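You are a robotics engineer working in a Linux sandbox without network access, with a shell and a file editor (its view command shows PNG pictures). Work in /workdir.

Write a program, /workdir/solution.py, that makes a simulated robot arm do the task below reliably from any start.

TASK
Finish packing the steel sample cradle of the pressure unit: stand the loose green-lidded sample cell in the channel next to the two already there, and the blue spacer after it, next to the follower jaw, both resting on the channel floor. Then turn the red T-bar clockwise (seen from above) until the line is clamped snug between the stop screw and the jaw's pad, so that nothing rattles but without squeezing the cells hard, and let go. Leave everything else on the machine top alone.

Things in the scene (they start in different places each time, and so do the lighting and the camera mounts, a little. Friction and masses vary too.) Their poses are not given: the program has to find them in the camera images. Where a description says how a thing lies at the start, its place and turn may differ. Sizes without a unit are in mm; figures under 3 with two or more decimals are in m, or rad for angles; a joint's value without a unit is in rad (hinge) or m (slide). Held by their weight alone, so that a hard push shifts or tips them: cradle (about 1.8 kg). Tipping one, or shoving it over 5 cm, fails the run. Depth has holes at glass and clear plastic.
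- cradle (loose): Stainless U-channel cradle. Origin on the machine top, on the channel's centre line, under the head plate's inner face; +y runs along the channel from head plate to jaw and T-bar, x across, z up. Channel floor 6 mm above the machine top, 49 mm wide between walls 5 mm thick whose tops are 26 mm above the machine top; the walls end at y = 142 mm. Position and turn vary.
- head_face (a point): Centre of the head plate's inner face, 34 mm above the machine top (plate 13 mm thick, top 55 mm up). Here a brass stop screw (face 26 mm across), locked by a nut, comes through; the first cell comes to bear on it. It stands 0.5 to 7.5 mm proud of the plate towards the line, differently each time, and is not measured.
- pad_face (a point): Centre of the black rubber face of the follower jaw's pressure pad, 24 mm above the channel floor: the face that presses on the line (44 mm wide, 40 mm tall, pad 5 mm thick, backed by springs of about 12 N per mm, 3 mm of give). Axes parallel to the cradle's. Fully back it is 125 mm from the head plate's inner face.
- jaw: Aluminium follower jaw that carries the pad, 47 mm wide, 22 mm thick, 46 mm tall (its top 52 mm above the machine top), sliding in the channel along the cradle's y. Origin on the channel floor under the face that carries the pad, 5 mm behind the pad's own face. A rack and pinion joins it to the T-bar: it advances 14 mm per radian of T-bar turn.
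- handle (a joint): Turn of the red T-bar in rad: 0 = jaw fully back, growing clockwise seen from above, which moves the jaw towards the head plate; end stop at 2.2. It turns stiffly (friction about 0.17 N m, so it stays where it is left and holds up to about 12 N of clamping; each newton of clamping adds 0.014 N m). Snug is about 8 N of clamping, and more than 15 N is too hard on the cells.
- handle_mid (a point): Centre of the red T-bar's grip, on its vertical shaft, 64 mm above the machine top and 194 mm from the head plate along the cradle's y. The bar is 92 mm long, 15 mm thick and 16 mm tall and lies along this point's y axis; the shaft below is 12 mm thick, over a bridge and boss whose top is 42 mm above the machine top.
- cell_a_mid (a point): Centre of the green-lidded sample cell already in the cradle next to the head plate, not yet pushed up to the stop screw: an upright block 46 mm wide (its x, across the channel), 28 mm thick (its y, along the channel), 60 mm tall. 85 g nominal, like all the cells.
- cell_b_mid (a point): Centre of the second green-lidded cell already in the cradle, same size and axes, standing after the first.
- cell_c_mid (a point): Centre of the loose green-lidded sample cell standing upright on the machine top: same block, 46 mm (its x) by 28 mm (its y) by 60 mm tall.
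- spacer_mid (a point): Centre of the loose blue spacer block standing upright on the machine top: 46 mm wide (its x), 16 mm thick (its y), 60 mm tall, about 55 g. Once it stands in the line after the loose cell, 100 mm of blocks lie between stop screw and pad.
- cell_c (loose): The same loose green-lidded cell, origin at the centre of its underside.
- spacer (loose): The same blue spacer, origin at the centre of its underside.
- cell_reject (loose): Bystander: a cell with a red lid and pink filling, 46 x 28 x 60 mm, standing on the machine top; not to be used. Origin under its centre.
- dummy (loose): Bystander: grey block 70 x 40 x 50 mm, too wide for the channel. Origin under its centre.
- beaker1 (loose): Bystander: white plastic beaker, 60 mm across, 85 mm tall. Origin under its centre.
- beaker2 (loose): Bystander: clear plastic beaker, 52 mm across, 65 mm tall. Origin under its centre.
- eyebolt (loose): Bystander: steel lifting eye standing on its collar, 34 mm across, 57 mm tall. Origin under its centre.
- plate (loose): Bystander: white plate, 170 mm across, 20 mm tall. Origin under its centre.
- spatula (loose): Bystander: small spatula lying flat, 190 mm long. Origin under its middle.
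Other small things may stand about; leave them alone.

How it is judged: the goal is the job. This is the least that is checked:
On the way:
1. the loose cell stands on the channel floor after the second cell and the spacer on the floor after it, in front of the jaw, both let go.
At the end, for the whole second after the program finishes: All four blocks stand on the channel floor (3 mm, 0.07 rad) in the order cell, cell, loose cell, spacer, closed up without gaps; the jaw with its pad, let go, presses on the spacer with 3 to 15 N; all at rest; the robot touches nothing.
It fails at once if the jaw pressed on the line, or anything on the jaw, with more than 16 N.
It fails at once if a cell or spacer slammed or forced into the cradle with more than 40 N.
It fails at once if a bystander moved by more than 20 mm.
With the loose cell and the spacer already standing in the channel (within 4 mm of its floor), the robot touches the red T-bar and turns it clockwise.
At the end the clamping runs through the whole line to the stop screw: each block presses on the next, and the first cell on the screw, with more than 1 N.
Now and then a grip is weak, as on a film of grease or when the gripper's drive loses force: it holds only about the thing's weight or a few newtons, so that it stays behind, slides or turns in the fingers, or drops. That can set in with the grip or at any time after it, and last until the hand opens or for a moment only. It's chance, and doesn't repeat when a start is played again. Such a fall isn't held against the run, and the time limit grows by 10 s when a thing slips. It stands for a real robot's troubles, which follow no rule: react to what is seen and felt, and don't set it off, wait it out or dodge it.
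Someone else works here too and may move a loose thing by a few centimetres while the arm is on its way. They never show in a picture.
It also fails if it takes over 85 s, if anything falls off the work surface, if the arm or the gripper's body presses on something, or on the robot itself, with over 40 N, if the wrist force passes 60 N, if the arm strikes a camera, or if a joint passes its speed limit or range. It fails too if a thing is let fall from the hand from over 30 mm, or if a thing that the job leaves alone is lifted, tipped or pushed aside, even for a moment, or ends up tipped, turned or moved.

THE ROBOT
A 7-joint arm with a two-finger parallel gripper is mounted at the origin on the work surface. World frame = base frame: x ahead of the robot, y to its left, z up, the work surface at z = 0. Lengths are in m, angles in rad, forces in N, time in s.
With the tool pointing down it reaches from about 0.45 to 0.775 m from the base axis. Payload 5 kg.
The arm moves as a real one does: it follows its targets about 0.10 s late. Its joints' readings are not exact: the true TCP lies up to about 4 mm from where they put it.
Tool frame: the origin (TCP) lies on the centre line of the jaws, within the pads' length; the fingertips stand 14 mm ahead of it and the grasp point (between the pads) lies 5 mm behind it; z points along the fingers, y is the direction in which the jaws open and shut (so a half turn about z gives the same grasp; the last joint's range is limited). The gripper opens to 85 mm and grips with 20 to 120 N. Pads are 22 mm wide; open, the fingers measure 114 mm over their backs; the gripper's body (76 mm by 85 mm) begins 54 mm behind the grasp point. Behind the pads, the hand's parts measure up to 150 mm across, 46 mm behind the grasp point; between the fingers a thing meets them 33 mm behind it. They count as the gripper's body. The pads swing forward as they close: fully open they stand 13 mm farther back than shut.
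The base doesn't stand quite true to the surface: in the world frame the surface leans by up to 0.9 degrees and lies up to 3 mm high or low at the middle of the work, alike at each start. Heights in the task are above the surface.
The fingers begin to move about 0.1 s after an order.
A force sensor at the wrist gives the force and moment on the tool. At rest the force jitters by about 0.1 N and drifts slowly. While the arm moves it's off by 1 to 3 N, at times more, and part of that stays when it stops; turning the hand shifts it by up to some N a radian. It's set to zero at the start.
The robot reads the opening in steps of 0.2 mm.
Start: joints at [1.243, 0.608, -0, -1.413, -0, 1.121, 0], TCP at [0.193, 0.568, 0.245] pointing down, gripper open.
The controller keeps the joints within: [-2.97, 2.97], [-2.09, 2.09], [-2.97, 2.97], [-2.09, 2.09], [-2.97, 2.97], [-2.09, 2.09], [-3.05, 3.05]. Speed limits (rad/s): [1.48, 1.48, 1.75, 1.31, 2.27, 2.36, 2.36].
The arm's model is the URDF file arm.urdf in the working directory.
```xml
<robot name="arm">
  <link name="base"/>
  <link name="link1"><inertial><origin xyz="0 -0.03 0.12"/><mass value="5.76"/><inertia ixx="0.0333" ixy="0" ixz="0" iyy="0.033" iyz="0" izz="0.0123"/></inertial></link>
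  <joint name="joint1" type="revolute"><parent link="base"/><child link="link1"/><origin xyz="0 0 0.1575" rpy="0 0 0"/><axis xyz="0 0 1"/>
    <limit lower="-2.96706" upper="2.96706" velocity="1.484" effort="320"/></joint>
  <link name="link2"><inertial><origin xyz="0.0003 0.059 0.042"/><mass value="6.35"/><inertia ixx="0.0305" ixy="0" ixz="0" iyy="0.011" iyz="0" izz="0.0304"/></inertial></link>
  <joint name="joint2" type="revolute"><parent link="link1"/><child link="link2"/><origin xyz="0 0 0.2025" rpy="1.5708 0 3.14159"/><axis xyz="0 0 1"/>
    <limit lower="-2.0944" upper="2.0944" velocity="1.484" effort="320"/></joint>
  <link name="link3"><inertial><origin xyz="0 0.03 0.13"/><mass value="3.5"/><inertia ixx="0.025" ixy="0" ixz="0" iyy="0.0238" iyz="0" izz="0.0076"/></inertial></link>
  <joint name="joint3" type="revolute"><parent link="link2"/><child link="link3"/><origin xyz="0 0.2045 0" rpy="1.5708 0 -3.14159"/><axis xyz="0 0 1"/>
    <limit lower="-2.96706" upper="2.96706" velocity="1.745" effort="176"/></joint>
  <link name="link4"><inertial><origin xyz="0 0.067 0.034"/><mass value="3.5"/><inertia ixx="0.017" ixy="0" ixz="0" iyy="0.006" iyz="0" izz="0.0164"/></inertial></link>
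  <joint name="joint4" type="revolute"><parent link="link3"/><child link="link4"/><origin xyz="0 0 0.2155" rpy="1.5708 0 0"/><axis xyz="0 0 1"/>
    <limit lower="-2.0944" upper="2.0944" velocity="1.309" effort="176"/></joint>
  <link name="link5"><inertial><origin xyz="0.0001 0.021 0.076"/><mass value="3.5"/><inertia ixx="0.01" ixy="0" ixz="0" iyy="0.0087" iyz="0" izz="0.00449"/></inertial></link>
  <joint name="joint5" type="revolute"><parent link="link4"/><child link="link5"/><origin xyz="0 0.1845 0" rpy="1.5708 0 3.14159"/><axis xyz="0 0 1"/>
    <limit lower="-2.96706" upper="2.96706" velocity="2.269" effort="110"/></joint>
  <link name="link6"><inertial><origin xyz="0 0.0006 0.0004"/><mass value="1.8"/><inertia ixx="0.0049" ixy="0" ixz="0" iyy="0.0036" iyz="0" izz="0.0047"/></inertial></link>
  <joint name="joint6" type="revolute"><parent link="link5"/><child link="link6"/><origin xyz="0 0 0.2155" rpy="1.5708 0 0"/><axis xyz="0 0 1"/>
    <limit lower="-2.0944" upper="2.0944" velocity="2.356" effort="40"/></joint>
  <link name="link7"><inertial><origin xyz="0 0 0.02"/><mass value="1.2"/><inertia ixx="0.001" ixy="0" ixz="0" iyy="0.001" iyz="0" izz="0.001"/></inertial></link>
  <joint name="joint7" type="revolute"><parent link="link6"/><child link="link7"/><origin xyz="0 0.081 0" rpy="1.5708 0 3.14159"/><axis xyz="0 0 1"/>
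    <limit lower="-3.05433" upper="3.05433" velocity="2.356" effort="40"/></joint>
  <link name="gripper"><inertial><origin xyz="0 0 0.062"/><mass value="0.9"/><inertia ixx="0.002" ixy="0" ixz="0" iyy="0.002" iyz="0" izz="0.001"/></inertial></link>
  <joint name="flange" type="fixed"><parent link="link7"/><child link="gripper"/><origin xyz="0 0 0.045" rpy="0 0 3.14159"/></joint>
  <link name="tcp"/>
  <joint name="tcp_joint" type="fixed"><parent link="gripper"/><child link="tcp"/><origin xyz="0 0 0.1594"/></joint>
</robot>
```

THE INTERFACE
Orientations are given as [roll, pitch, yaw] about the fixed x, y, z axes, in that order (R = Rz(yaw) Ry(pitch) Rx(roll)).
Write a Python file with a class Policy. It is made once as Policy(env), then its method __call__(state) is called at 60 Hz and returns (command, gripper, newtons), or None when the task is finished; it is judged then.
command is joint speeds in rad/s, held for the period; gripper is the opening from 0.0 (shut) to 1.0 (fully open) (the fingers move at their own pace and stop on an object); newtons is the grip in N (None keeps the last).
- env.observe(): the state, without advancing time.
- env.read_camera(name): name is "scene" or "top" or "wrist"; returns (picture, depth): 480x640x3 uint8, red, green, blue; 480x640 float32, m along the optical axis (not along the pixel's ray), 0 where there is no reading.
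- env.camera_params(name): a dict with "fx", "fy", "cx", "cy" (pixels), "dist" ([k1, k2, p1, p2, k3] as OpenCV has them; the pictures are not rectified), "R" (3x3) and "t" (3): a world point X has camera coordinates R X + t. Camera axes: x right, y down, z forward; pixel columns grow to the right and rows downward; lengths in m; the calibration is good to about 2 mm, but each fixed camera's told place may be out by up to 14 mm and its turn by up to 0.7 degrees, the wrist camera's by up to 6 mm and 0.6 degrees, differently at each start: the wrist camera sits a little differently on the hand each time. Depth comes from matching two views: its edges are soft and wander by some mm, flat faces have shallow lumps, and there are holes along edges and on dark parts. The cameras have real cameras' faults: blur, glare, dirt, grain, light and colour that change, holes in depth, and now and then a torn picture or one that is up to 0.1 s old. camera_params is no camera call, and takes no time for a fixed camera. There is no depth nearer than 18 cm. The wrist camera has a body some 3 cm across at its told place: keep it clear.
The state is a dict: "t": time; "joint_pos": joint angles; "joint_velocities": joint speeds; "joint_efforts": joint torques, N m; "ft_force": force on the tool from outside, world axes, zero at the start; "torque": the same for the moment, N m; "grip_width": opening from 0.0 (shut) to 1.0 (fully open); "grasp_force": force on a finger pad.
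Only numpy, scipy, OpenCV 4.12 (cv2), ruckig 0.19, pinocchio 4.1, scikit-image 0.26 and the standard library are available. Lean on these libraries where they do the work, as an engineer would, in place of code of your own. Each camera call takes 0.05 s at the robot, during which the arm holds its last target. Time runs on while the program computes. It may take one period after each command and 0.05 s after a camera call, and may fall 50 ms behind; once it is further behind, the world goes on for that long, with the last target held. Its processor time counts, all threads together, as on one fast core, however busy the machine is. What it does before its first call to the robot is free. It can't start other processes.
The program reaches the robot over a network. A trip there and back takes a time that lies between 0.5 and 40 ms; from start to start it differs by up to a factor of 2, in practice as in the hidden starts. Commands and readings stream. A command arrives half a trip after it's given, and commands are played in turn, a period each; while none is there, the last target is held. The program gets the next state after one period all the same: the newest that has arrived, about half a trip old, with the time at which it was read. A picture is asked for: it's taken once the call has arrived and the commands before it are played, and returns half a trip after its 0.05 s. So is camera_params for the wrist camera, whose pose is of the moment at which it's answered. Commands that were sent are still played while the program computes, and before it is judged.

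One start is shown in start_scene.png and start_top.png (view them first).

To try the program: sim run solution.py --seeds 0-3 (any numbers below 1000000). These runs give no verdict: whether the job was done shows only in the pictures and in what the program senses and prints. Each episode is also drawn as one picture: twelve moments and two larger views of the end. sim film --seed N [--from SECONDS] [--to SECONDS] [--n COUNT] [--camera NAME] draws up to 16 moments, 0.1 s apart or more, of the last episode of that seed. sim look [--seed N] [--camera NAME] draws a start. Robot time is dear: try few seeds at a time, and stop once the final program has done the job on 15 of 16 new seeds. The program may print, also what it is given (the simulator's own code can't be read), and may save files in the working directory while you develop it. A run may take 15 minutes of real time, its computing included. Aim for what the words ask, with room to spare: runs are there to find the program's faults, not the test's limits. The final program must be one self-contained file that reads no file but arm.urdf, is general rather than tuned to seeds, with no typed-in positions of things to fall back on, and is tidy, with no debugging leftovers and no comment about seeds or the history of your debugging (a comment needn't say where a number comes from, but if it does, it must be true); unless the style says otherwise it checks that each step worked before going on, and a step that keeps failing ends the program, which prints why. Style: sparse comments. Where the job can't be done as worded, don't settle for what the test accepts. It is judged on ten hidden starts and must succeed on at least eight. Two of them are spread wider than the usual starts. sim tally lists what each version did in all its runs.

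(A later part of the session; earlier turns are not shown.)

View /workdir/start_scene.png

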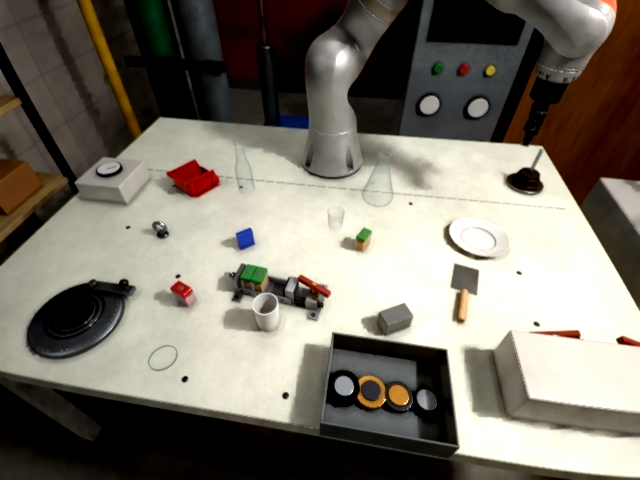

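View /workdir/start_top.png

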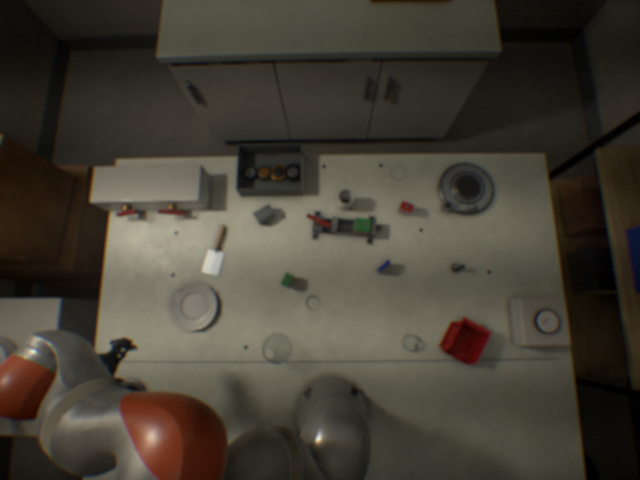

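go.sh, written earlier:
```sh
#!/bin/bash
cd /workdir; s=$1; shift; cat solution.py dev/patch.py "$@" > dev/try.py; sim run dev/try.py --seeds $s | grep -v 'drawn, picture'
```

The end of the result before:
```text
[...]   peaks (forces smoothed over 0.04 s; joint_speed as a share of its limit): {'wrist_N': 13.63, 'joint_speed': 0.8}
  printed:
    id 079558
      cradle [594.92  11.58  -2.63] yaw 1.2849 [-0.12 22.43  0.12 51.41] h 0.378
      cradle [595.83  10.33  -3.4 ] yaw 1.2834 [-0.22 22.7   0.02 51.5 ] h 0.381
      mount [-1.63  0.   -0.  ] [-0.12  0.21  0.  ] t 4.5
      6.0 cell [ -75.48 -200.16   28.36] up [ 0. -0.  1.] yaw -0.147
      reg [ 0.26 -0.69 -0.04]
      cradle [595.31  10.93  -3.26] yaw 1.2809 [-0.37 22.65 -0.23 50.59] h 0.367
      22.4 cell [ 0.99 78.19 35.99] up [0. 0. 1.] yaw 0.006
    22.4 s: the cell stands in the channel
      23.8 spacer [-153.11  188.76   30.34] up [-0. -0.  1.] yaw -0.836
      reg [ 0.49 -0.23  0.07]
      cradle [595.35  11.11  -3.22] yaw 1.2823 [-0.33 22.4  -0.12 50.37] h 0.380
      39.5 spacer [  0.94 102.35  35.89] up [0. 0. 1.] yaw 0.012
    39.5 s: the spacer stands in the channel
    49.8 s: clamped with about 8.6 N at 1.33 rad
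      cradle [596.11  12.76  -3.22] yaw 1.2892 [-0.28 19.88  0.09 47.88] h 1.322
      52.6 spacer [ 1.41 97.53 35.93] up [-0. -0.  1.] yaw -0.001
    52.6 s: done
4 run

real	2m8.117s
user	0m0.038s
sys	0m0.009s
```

```bash
cd /workdir; sed -i '/^for i,t,b/,$d' dev/t3.py; cat >> dev/t3.py <<'E'
T=[]
for i in mt:
  L,V=load(i)
  for v in V:
    t=v[0];w=L[np.argmin(abs(L[:,0]-t)),7]
    if not .043<w<.047:continue
    v=View(v[1],np.float32(v[2]/2e4),*v[3:])
    M=M0.copy();M[:3,3]+=np.array(mt[i][0])/1e3;M[:3,:3]=pin.exp3(np.radians(mt[i][1]))@M[:3,:3];tool=v.camera@inv(M)
    b=SPACER if v.mask('blue')[250:380,280:420].sum()>500 else CELL
    o=[]
    for c,ex,ez,sg in b.borders:
        s,y=np.meshgrid(np.arange(-.007,.00701,.0005)*sg,np.linspace(-.016,.016,33))
        f=v.mask(c,apply(tool,np.dstack([s+ex+b.grip_offset,y,0*s+ez-b.grip_depth]))).mean(0);st=''.join('%d'%min(9,10*x) for x in f);o.append(st[:14]+'|'+st[14]+'|'+st[15:])
    print(i,'%4.1f'%t,*o);T.append(cv2.resize(255*(v.rgb[230:420,250:450,::-1]/255)**.7,None,fx=1.3,fy=1.3))
T+=[T[0]*0]*(-len(T)%6)
cv2.imwrite('pics/a.png',np.vstack([np.hstack(T[i:i+6]) for i in range(0,len(T),6)]).clip(0,255).astype('u1'))
E
python3 dev/t3.py
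cat > dev/t4.py <<'E'
import sys;sys.path[:0]=['dev','.']
from solution import *
from show import load
import glob
np.set_printoptions(precision=1,suppress=True,linewidth=220)
R=[]
for f in glob.glob('data/run*'):
  for v in load(f[9:15])[1]:
    t=v[0];v=View(v[1],np.float32(v[2]/2e4),*v[3:])
    tops=[p[abs(p[:,2]-BAR_TOP)<.004] for p in v.blobs('red',100)]
    if sum(map(len,tops))<1000:continue
    c,a,s=rectangle(np.vstack(tops));P=v.high_points;P=P[(abs(P[:,2]-.0735)<.0035)&(norm(P[:,:2]-c,axis=1)<.06)];c,a,s=rectangle(P)
    if s[0]<.087:continue
    pl=v.table@pose(*c,.0755)@spin(a);x,y=np.meshgrid(np.arange(-.02,.0201,GRID),np.arange(-.01,.0101,GRID))
    fl=cv2.remap(v.rgb,*v.project(apply(pl,np.dstack([x,y,0*x]))),1);o=[]
    for mix in([0,1,-1],[0,1,-.7],[-.2,1,-.8]):
        sc=cv2.resize(cv2.matchTemplate(fl@np.float32(mix),BAR_CAP[1],cv2.TM_CCOEFF_NORMED),None,fx=5,fy=5,interpolation=cv2.INTER_CUBIC);_,m,_,l=cv2.minMaxLoc(sc)
        d=(np.array(l)-(np.array(sc.shape[::-1])-1)/2)*.1;o+=[m*10,*(v.camera[:2,:2].T@pl[:2,:2]@d)]
    print(f[9:15],'%4.1f'%t,np.array(o))
E
python3 dev/t4.py
```

View /workdir/pics/a.png

```text
086793 12.1 78999999999999|9|32000000000000 20000000011013|0|00000000000000 99999999999999|0|00000000000000
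086793 14.9 00000000000000|0|10000000000000 99999999999979|8|00000000000000 99999999999995|2|00000000000000
086793 30.0 12233344455556|6|60000000000000 99999999999931|0|00000000000000
086793 32.6 55665555554100|0|41000000000000 99999999999950|0|00000000000000
056455 11.8 99300000000000|0|00000000000000 87788999999999|9|99999900000000 99999999999999|9|99999998720000
056455 20.1 99000000000000|0|00000000000000 88889999999999|9|99999900000000 99999999999999|9|99999998860000
056455 28.4 99999999999990|0|00000000000000 99999999999999|1|00000000000000 99999999999999|8|66410000003110
056455 31.3 33334454443100|0|00000000000000 99999999999999|7|00000000000000 99999999999993|2|10000000000000
056455 46.0 99999999999999|6|00000000000000 99999999999998|6|00000000000000
056455 48.5 99999999999998|6|00000000000000 99999999999999|9|95444310000000
097656 11.9 78999999999999|9|00000000000000 00999999999999|6|00000000000000 99999999999999|9|00000000000000
097656 14.7 77899999999999|8|61000000000000 99976443322100|0|00000000000000 99999999999999|9|60000000000000
097656 29.3 44555566666777|7|30000000000000 99999999999995|0|00000000000000
097656 32.1 99999999999999|9|76200000000000 32222212100000|0|00000000000000
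079558 11.5 78999999999999|0|00000000000000 99999999999999|1|00000000000000 99999999999999|2|00000000002232
079558 14.2 78899999999995|4|41000000000000 99999999999999|8|00000000000000 99999999999992|0|00000000000000
079558 29.1 77776666665555|4|00000000000000 99999999999999|9|00000000000000
079558 32.2 99999999999999|5|43300000000000 99999999999999|9|00000000000000
064181 10.8 78899999999999|5|00000000000000 99999999999960|0|00000000000000 99999999999999|9|99865100568887
064181 11.5 78899999999999|2|00000000000000 99999999999950|0|00000000000000 99999999999999|9|76664200455555
064181 14.4 77899999999999|5|43000000000000 99999999999996|0|00000000000000 99999999999999|9|81000000000000
064181 26.6 99999999999999|4|00000000000000 99999999999981|0|00000000000000
064181 27.3 99999999999999|5|00000000000000 99999999999800|0|00000000000000
064181 29.9 99999999999999|6|31000000000000 99999999999996|1|00000000000000
064181  2.2 [ 9.3  0.3 -0.2  9.6  0.2 -0.2  9.3  0.3 -0.2]
064181  4.8 [ 8.9 -0.1  0.7  8.6  0.7  1.   8.9  0.9  1. ]
064181 21.4 [ 8.8 -0.1  1.   8.6  0.4  1.2  8.9  0.4  1. ]
064181 36.1 [ 8.8 -0.7  0.7  8.6  0.3  1.   8.9  0.5  0.9]
064181 38.7 [ 9.3  0.1  0.7  9.6 -0.1  0.7  9.4  0.1  0.7]
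064181 49.2 [ 8.9 -0.2  0.2  8.5  0.4  0.7  8.9  0.3  0.5]
056455  2.4 [ 9.6  0.3 -0.2  9.7  0.4 -0.2  9.4  0.3 -0.2]
056455  4.9 [9.  0.4 1.  9.1 0.3 0.9 8.9 0.7 0.9]
056455 39.7 [8.8 0.4 1.2 9.1 0.3 1.1 8.8 0.7 1.2]
056455 57.3 [8.9 0.5 1.4 9.  0.3 1.1 8.9 0.7 1.2]
056455 59.8 [9.5 0.2 0.6 9.5 0.2 0.6 9.4 0.2 0.7]
056455 72.2 [8.9 1.4 0.4 8.7 1.3 0.8 8.9 1.3 0.4]
086793  2.2 [9.4 0.9 0.2 9.3 0.9 0.2 9.3 0.9 0.3]
086793  4.7 [ 8.7 -0.2  0.7  7.9 -0.9  0.3  8.4 -0.5  0.2]
086793 23.0 [ 8.7  0.   0.8  7.8 -0.6  0.3  8.3 -0.   0.3]
086793 40.0 [ 6.6 -0.5  0.1  6.1 -0.7  0.1  6.5 -0.2 -0.9]
086793 42.6 [ 3.3  0.7  0.3  3.   0.7  0.3  2.3  1.5 -6. ]
079558  2.0 [ 9.5  0.5 -0.5  9.6  0.5 -0.5  9.3  0.5 -0.5]
079558  4.5 [9.3 0.4 1.7 9.3 0.6 1.7 9.2 0.4 1.5]
079558 42.2 [ 9.4 -0.2  0.7  9.5 -0.2  0.7  9.4 -0.1  0.7]
079558 52.6 [9.2 0.8 1.  9.5 0.9 1.1 9.1 0.9 1.1]
097656  2.2 [ 9.4  0.4 -0.3  9.4  0.5 -0.4  9.1  0.3 -0.2]
097656  4.7 [9.5 0.3 1.3 9.1 0.2 1.1 9.3 0.4 1.1]
097656 22.8 [9.5 0.6 1.3 9.1 0.5 1.3 9.3 0.7 1.3]
097656 41.0 [9.5 0.5 1.3 9.1 0.4 1.2 9.3 0.6 1.2]
097656 43.5 [9.1 0.3 0.3 9.  0.2 0.3 8.7 0.2 0.6]
097656 56.0 [9.4 0.5 1.1 8.7 0.5 1.3 9.2 0.5 1.1]
```

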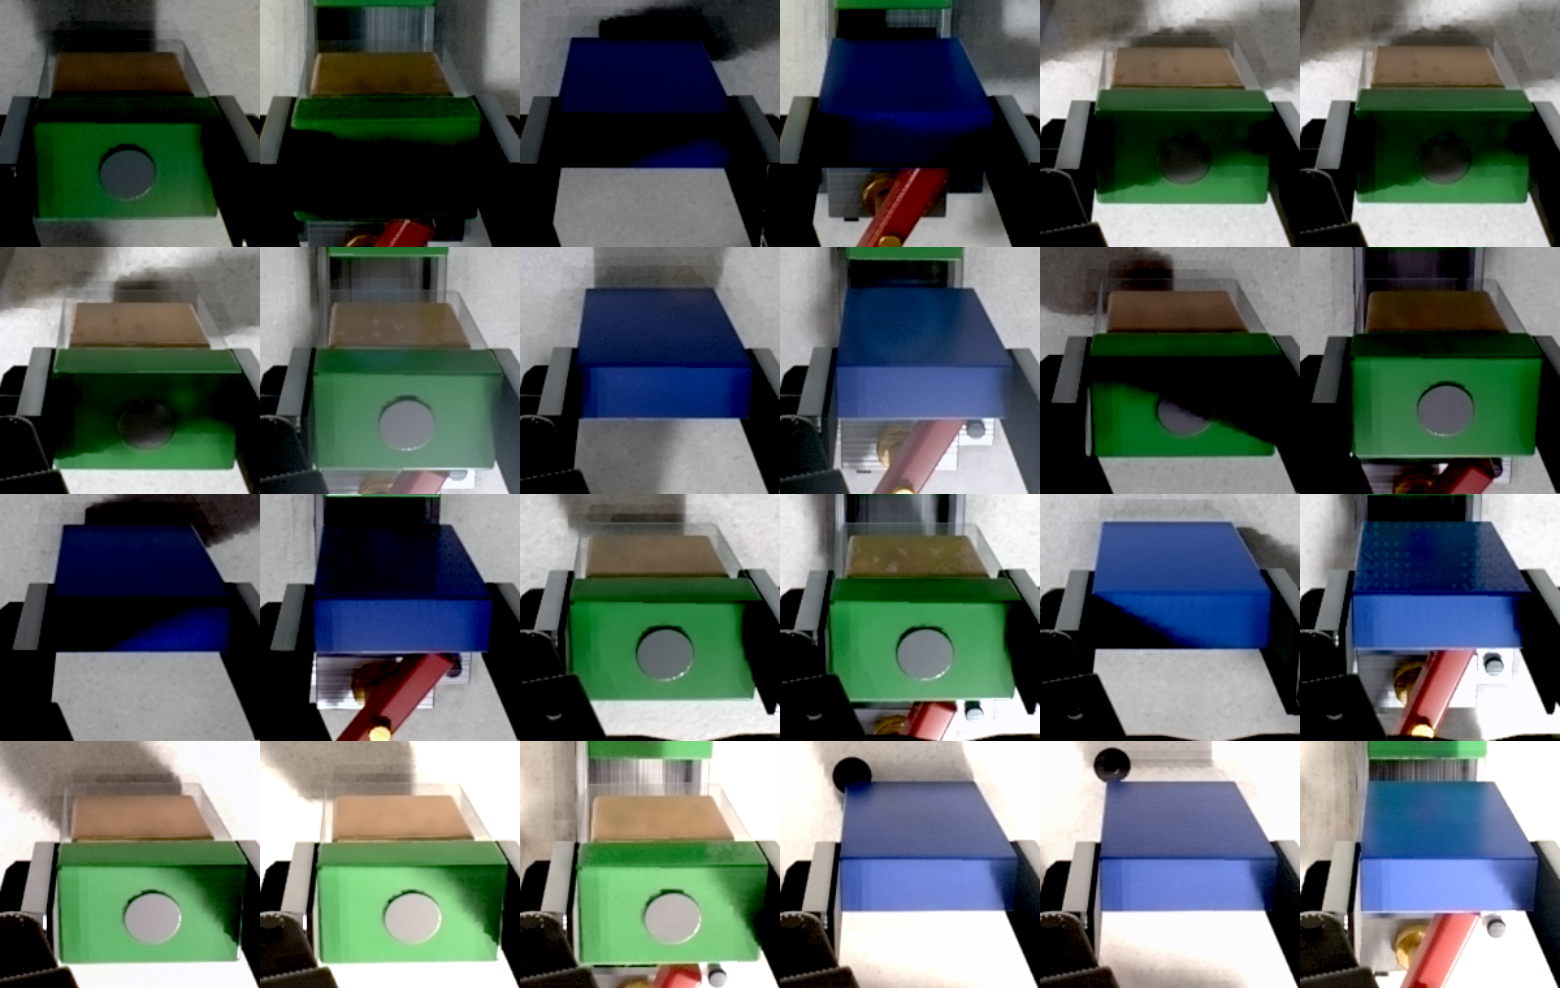

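```bash
cd /workdir; PYTHONPATH=dev python3 - <<'E'
from ed import *
between("        tint = flat @ mix","        found = []\n        for i, j",'''        tint = flat @ mix * (100 / (flat.max(axis=2) + 25) if shaded else 1)
        score = cv2.matchTemplate(tint, shape, cv2.TM_CCOEFF_NORMED)
        contrast = cv2.matchTemplate(tint, shape, cv2.TM_CCOEFF) / (shape.var() * shape.size)
        peaks = (score == cv2.dilate(score, np.ones((21, 21)))) & (score > (0.7 if shaded else 0.8)) & (contrast > 4)
''')
rep('''reach):
        """World places of a mark on the xy plane of the frame `plane`, best first."""''','''reach, shaded=False):
        """World places of a mark on the frame's xy plane, best first. `shaded` evens out shadows but is less exact."""''')
rep('''    for a, b in permutations(view.match(LID_DISC, plane, (0.05, 0.03)), 2):
''','''    pairs = (pair for shaded in (False, True) for pair in permutations(view.match(LID_DISC, plane, (0.05, 0.03), shaded), 2))
    for a, b in pairs:
''')
rep("if abs(dx) < 0.004 and 0.026 < dy < 0.04:","if abs(dx) < 0.004 and 0.026 < dy < 0.04 and 0.01 < apply(inv(frame), a)[1] < 0.036:")
between("        if view.mask(colour, inside).mean() > 0.3","    return True\n\n\n# ---- Motion",'''        inner, outer = view.sample(inside), view.sample(outside)
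        no_edge = norm(inner - outer, axis=2) < 0.25 * norm(inner, axis=2)
        runs_on = has_colour(inner, colour) & has_colour(outer, colour)
        ends_early = has_colour(view.sample(deep), colour) & ~has_colour(inner, colour) & (inner.max(axis=2) > 25)
        if (no_edge & (runs_on | ends_early)).mean() > 0.4:
            return False
''')
between("    def mask(self","    def blobs",'''    def sample(self, points):
        return cv2.remap(self.smooth, *self.project(points), cv2.INTER_LINEAR)

''')
rep("class View:",'''def has_colour(rgb, colour):
    r, g, b = cv2.split(rgb)
    if colour == "green":
        return g > 1.2 * np.maximum(r, b) + 5
    if colour == "blue":
        return b > 1.22 * np.maximum(r, g) + 6
    if colour == "red":
        return (r > 1.3 * np.maximum(g, b) + 6) & (g - b < 0.3 * (r - b))
    return (r > 1.25 * b + 6) & (r > 1.05 * g) & (g - b > 0.25 * (r - b))


class View:''')
rep("mask = self.mask(colour)","mask = has_colour(self.smooth, colour)")
rep('view.mask("orange")','has_colour(view.smooth, "orange")')
rep("flat = cv2.remap(self.rgb, *self.project(apply(plane, np.dstack([x, y, 0 * x]))), cv2.INTER_LINEAR)","flat = self.sample(apply(plane, np.dstack([x, y, 0 * x])))")
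between("    expected = (frame @ pose(y=BAR_Y))","\n\ndef measure_cradle",'''    def on_top(points, radius):
        near = norm(points[:, :2] - (frame @ pose(y=BAR_Y))[:2, 3], axis=1) < radius
        return points[near & (np.abs(points[:, 2] - BAR_TOP - 0.0015) < 0.0035)]

    # Glare can bleach the bar, so its colour only says where to take the outline from depth.
    red = on_top(np.vstack([np.empty((0, 3)), *view.blobs("red", 100)]), 0.08)
    top = red if len(red) > 600 else on_top(view.high_points, 0.04)
    level = on_top(view.high_points, 0.12)
    for _ in range(3):
        if len(top) < 200:
            raise Retry("the T-bar is not in view")
        centre, angle, sides = rectangle(top)
        top = level[(np.abs(apply(inv(pose(*centre) @ spin(angle)), level)[:, :2]) < (0.055, 0.012)).all(axis=1)]
    plane = view.table @ pose(*centre, BAR_TOP + CAP_RISE) @ spin(angle)
    unseen = abs(BAR_LENGTH - sides[0])
    caps = view.match(BAR_CAP, plane, (0.005 + unseen / 2, 0.003))
    if abs(sides[1] - BAR_THICKNESS) > 0.005 or (not caps and unseen > 0.005):
        raise Retry("the T-bar can't be made out")
    return caps[0] if caps else plane[:3, 3], angle
''')
rep("self.target @ pose(z=0.008), 0.008, 2.5","self.target @ pose(z=0.011), 0.008, 2.5")
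save()
p=open('dev/patch.py').read()
p=p.replace("    def dump(s):_pk","""    def dump(s):
        L=np.array(s.L);F=norm(L[:,1:4],axis=1);print('  force>8:',['%.1fs %.0fN'%(L[i,0],F[i]) for i in range(len(F)) if F[i]>8 and F[i]==F[max(0,i-30):i+30].max()],'friction %.3f'%np.median(s.free_torques or [0]))
        _pk""")
p=p.replace("def measure_cradle(v,g):\n    c=_mc(v,g);print(","def measure_cradle(v,g):\n    try:c=_mc(v,g)\n    except Retry as e:print('  poor view:',e);raise\n    print(")
open('dev/patch.py','w').write(p)
E
rm data/run*; time dev/go.sh 5-12
```

```text
seed 5: ran (55.83 s, 0.06 s of it while the program computed)
  peaks (forces smoothed over 0.04 s; joint_speed as a share of its limit): {'wrist_N': 13.09, 'joint_speed': 0.8}
  printed:
    id 099213
      cradle [627.76 -81.77  -1.83] yaw 1.4116 [ 0.07 21.92 -0.07 51.  ] h 0.474
      cradle [624.81 -89.83  -1.92] yaw 1.4136 [-0.59 21.67 -0.65 50.6 ] h 0.473
      mount [-4.37 -1.   -0.  ] [0.05 0.02 0.02] t 4.7
      6.3 cell [-271.91  356.66   31.09] up [-0. -0.  1.] yaw -1.328
      reg [-0. -0.  0.]
      cradle [626.57 -85.68  -1.89] yaw 1.4143 [-0.61 21.64 -0.81 49.92] h 0.470
      22.6 cell [ 0.24 77.94 36.19] up [ 0. -0.  1.] yaw -0.002
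    22.6 s: the cell stands in the channel
      24.1 spacer [ -47.1  -283.05   28.1 ] up [ 0. -0.  1.] yaw 0.730
      reg [0. 0. 0.]
      cradle [626.52 -85.64  -1.85] yaw 1.4139 [-0.54 21.71 -0.76 49.81] h 0.471
      39.4 spacer [  0.31 102.52  35.87] up [ 0. -0.  1.] yaw 0.014
    39.4 s: the spacer stands in the channel
    51.7 s: clamped with about 8.4 N at 1.69 rad
      cradle [626.59 -85.32  -1.88] yaw 1.4127 [-0.49 15.38 -0.7  43.1 ] h 1.687
      54.3 spacer [ 0.27 93.31 35.85] up [ 0. -0.  1.] yaw -0.001
    54.3 s: done
      force>8: ['20.6s 18N', '37.6s 15N', '45.5s 11N', '51.8s 9N'] friction 0.178
seed 6: ran (55.93 s, 0.07 s of it while the program computed)
  peaks (forces smoothed over 0.04 s; joint_speed as a share of its limit): {'wrist_N': 11.84, 'joint_speed': 0.8}
  printed:
    id 081994
      cradle [661.46 -46.75   4.78] yaw 1.4887 [ 0.53 21.78  0.29 50.25] h 0.324
      cradle [660.17 -44.6    3.93] yaw 1.4905 [ 0.15 21.93 -0.03 50.4 ] h 0.333
      mount [-0.14 -1.93  0.  ] [-0.18  0.21  0.02] t 4.6
      6.3 cell [-257.78  267.13   30.72] up [-0. -0.  1.] yaw -0.364
      reg [-0.13  0.19  0.03]
      cradle [661.01 -45.62   4.14] yaw 1.4900 [ 0.13 21.97  0.02 50.24] h 0.335
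      22.8 cell [ 0.51 78.27 36.23] up [-0. -0.  1.] yaw -0.000
    22.8 s: the cell stands in the channel
      24.2 spacer [-145.91 -194.02   28.32] up [ 0. -0.  1.] yaw 0.698
      reg [0.04 0.16 0.16]
      cradle [660.98 -45.57   4.15] yaw 1.4898 [ 0.17 21.82 -0.03 50.27] h 0.318
      39.3 spacer [  0.42 102.67  36.03] up [ 0. -0.  1.] yaw -0.001
    39.3 s: the spacer stands in the channel
    51.8 s: clamped with about 8.5 N at 1.69 rad
      cradle [661.   -45.65   4.14] yaw 1.4911 [ 0.22 16.07 -0.01 44.01] h 1.689
      54.4 spacer [ 0.34 93.83 36.04] up [-0. -0.  1.] yaw 0.000
    54.4 s: done
      force>8: ['11.2s 8N', '20.8s 17N', '28.4s 14N', '37.4s 13N', '45.3s 16N', '51.9s 9N'] friction 0.176
seed 7: ran (54.68 s, 0.06 s of it while the program computed)
  peaks (forces smoothed over 0.04 s; joint_speed as a share of its limit): {'wrist_N': 11.77, 'joint_speed': 0.8}
  printed:
    id 059697
      cradle [ 625.57 -101.54    2.9 ] yaw 1.3875 [-0.26 22.4   0.26 50.76] h 0.333
      cradle [629.18 -99.05   1.19] yaw 1.3889 [-0.25 21.95  0.38 50.26] h 0.330
      mount [-0.78  2.09  0.  ] [ 0.11  0.38 -0.02] t 4.7
      6.1 cell [ -44.51 -175.42   28.63] up [ 0. -0.  1.] yaw -0.833
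      reg [ 0.  0. -0.]
      cradle [ 627.57 -100.23    1.55] yaw 1.3891 [-0.38 22.12  0.27 50.44] h 0.327
      22.0 cell [ 0.83 77.93 36.04] up [ 0. -0.  1.] yaw -0.007
    22.0 s: the cell stands in the channel
      23.5 spacer [-130.33  343.82   31.01] up [-0. -0.  1.] yaw -0.129
      reg [ 0.18 -0.13 -0.02]
      cradle [ 627.58 -100.14    1.52] yaw 1.3899 [-0.34 22.01  0.29 50.33] h 0.335
      38.8 spacer [  0.67 103.16  35.8 ] up [0. 0. 1.] yaw 0.005
    38.8 s: the spacer stands in the channel
    50.5 s: clamped with about 8.5 N at 1.54 rad
      cradle [ 627.53 -100.42    1.53] yaw 1.3912 [-0.45 18.51  0.23 46.36] h 1.544
      53.2 spacer [ 0.79 96.07 35.87] up [-0. -0.  1.] yaw -0.003
    53.2 s: done
      force>8: ['20.0s 16N', '28.0s 11N', '36.9s 16N', '44.9s 14N', '50.6s 8N'] friction 0.175
seed 8: ran (55.52 s, 0.07 s of it while the program computed)
  peaks (forces smoothed over 0.04 s; joint_speed as a share of its limit): {'wrist_N': 25.01, 'joint_speed': 0.8}; upsets: ['cell_c was moved 16 mm at 5.6 s']
  printed:
    id 102627
      cradle [ 454.92 -124.35    1.6 ] yaw 1.7670 [ 0.42 21.78 -0.37 50.56] h 0.561
      cradle [ 456.73 -119.3     1.1 ] yaw 1.7670 [ 0.25 21.44 -0.5  50.2 ] h 0.562
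      mount [1.41 2.95 0.  ] [ 0.3   0.15 -0.04] t 4.7
      6.2 cell [ -89.78 -125.93   29.58] up [ 0. -0.  1.] yaw -0.614
      reg [ 0.38 -0.23  0.25]
      cradle [ 456.   -121.81    1.15] yaw 1.7679 [ 0.14 21.51 -0.63 50.2 ] h 0.562
      22.3 cell [ 0.9  78.64 36.01] up [-0.  0.  1.] yaw -0.014
    22.3 s: the cell stands in the channel
      24.0 spacer [ -8.71 442.    30.77] up [-0.  0.  1.] yaw -0.964
      reg [ 0.2  -0.35  0.22]
      cradle [ 455.89 -121.74    1.11] yaw 1.7681 [ 0.25 21.45 -0.54 50.09] h 0.547
      39.6 spacer [  0.2  103.66  35.93] up [ 0. -0.  1.] yaw 0.002
    39.6 s: the spacer stands in the channel
    51.4 s: clamped with about 8.5 N at 1.65 rad
      cradle [ 455.98 -121.82    1.13] yaw 1.7690 [ 0.22 16.19 -0.54 44.15] h 1.642
      54.0 spacer [ 0.23 94.12 36.03] up [ 0. -0.  1.] yaw -0.001
    54.0 s: done
      force>8: ['20.2s 36N', '28.5s 15N', '37.7s 26N', '45.6s 24N', '51.5s 10N'] friction 0.174
seed 9: ran (56.14 s, 0.06 s of it while the program computed)
  peaks (forces smoothed over 0.04 s; joint_speed as a share of its limit): {'wrist_N': 13.27, 'joint_speed': 0.8}; upsets: ['cell_c was moved 22 mm at 5.7 s']
  printed:
    id 034419
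      cradle [ 573.18 -198.11    0.21] yaw 1.7631 [ 0.56 22.17 -0.2  50.59] h 0.414
      cradle [ 568.95 -201.48    1.49] yaw 1.7624 [ 0.14 22.4  -0.58 50.81] h 0.415
      mount [ 0.6  -1.84 -0.  ] [ 0.11 -0.31  0.02] t 4.8
      6.5 cell [-44.5  478.53  30.99] up [-0.  0.  1.] yaw 1.369
      reg [-0.45  0.03  0.11]
      cradle [ 571.11 -199.73    1.21] yaw 1.7632 [ 0.17 22.34 -0.59 50.69] h 0.404
      22.8 cell [-0.21 78.19 35.95] up [-0.  0.  1.] yaw -0.008
    22.8 s: the cell stands in the channel
      24.2 spacer [-108.64 -164.29   29.17] up [ 0. -0.  1.] yaw -1.348
      reg [-0.14  0.09  0.15]
      cradle [ 571.18 -199.79    1.24] yaw 1.7636 [ 0.1  22.35 -0.68 50.72] h 0.415
      39.5 spacer [  0.16 103.69  35.9 ] up [-0.  0.  1.] yaw 0.016
    39.5 s: the spacer stands in the channel
    52.1 s: clamped with about 8.5 N at 1.71 rad
      cradle [ 571.14 -199.78    1.29] yaw 1.7637 [ 0.12 15.84 -0.6  43.81] h 1.707
      54.6 spacer [ 0.24 93.71 35.93] up [ 0. -0.  1.] yaw -0.000
    54.6 s: done
      force>8: ['20.8s 20N', '28.7s 9N', '37.6s 17N', '45.6s 18N', '52.2s 10N'] friction 0.175
seed 10: ran (55.64 s, 0.06 s of it while the program computed)
  peaks (forces smoothed over 0.04 s; joint_speed as a share of its limit): {'wrist_N': 14.16, 'joint_speed': 0.8}
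  printed:
    id 089586
      cradle [571.74 -41.85  -1.24] yaw 1.3292 [ 0.03 22.14 -0.03 51.34] h 0.503
      cradle [583.24 -37.13  -1.41] yaw 1.3292 [-0.13 22.17 -0.17 51.32] h 0.510
      mount [ 3.31  3.37 -0.  ] [-0.28  0.04 -0.04] t 4.6
      6.1 cell [ -29.4  -190.66   28.55] up [ 0. -0.  1.] yaw 1.338
      reg [ 0.49 -0.24 -0.18]
      cradle [577.31 -39.81  -1.39] yaw 1.3246 [-0.17 22.52 -0.43 51.  ] h 0.500
      22.8 cell [ 0.71 78.48 36.05] up [-0.  0.  1.] yaw 0.004
    22.8 s: the cell stands in the channel
      24.3 spacer [-193.58  213.26   30.2 ] up [-0. -0.  1.] yaw -0.177
      reg [ 0.37 -0.06 -0.01]
      cradle [577.45 -39.4   -1.41] yaw 1.3307 [-0.14 22.05 -0.2  50.52] h 0.503
      39.6 spacer [  1.08 102.87  35.73] up [-0. -0.  1.] yaw 0.021
    39.6 s: the spacer stands in the channel
    51.5 s: clamped with about 8.7 N at 1.62 rad
      cradle [577.5  -39.44  -1.41] yaw 1.3311 [-0.12 17.35 -0.19 45.21] h 1.638
      54.1 spacer [ 1.32 95.13 35.86] up [-0.  0.  1.] yaw -0.002
    54.1 s: done
      force>8: ['20.8s 20N', '28.9s 10N', '37.8s 18N', '45.7s 13N'] friction 0.179
seed 11: ran (57.79 s)
  peaks (forces smoothed over 0.04 s; joint_speed as a share of its limit): {'wrist_N': 21.16, 'joint_speed': 0.8}
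  printed:
    id 059224
      cradle [440.48 -46.74   0.64] yaw 1.2390 [-0.23 22.77  0.54 51.31] h 0.419
      cradle [437.82 -35.42   0.13] yaw 1.2395 [-0.6  22.73  0.21 51.33] h 0.413
      mount [ 4.22 -0.23 -0.  ] [ 0.49  0.14 -0.01] t 4.5
      6.2 cell [ 150.49 -324.91   28.9 ] up [0. 0. 1.] yaw -1.553
      reg [ 0.04 -0.85  0.02]
      cradle [439.46 -40.81   0.19] yaw 1.2408 [-0.62 21.86  0.29 49.78] h 0.426
      23.6 cell [ 0.35 77.88 35.76] up [0. 0. 1.] yaw -0.003
    23.6 s: the cell stands in the channel
      25.2 spacer [-170.85  337.71   30.49] up [-0. -0.  1.] yaw 0.421
      reg [ 0.05 -0.45 -0.  ]
      cradle [439.37 -40.85   0.17] yaw 1.2408 [-0.55 21.92  0.35 49.76] h 0.412
      40.6 spacer [  0.31 102.81  35.68] up [ 0. -0.  1.] yaw -0.004
    40.6 s: the spacer stands in the channel
    53.8 s: clamped with about 8.6 N at 1.80 rad
      cradle [439.44 -41.11   0.18] yaw 1.2420 [-0.61 15.02  0.31 42.91] h 1.794
      56.3 spacer [ 0.35 92.71 35.78] up [ 0. -0.  1.] yaw 0.002
    56.3 s: done
      force>8: ['21.5s 31N', '29.7s 14N', '38.8s 28N', '46.7s 18N', '53.9s 8N'] friction 0.174
seed 12: ran (53.8 s, 0.07 s of it while the program computed)
  peaks (forces smoothed over 0.04 s; joint_speed as a share of its limit): {'wrist_N': 12.6, 'joint_speed': 0.8}
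  printed:
    id 055775
      cradle [580.57 -70.25   5.11] yaw 1.3426 [-0.24 21.89  0.36 51.15] h 0.510
      cradle [583.28 -74.43   4.65] yaw 1.3424 [-0.46 22.36 -0.11 51.22] h 0.510
      mount [-2.28  0.17 -0.  ] [-0.27  0.1   0.  ] t 4.6
      6.0 cell [-145.58  231.52   30.38] up [-0. -0.  1.] yaw 0.342
      reg [-0.24 -0.6  -0.13]
      cradle [581.95 -72.32   4.8 ] yaw 1.3431 [-0.52 21.9  -0.01 50.31] h 0.522
      22.1 cell [ 0.08 78.11 35.87] up [-0.  0.  1.] yaw 0.001
    22.1 s: the cell stands in the channel
      23.5 spacer [   1.45 -150.91   28.76] up [ 0. -0.  1.] yaw 1.178
      reg [ 0.13 -0.15  0.02]
      cradle [581.99 -72.39   4.81] yaw 1.3432 [-0.5  22.35  0.01 50.15] h 0.514
      38.8 spacer [  0.2  102.88  35.81] up [0. 0. 1.] yaw -0.005
    38.8 s: the spacer stands in the channel
    49.6 s: clamped with about 8.6 N at 1.45 rad
      cradle [581.9  -72.1    4.78] yaw 1.3423 [-0.26 19.4   0.08 47.25] h 1.452
      52.3 spacer [ 0.18 97.33 35.88] up [-0.  0.  1.] yaw 0.002
    52.3 s: done
      force>8: ['20.1s 18N', '27.9s 12N', '37.0s 15N', '44.8s 15N', '49.7s 9N'] friction 0.179
8 run

real	3m1.708s
user	0m0.031s
sys	0m0.016s
```

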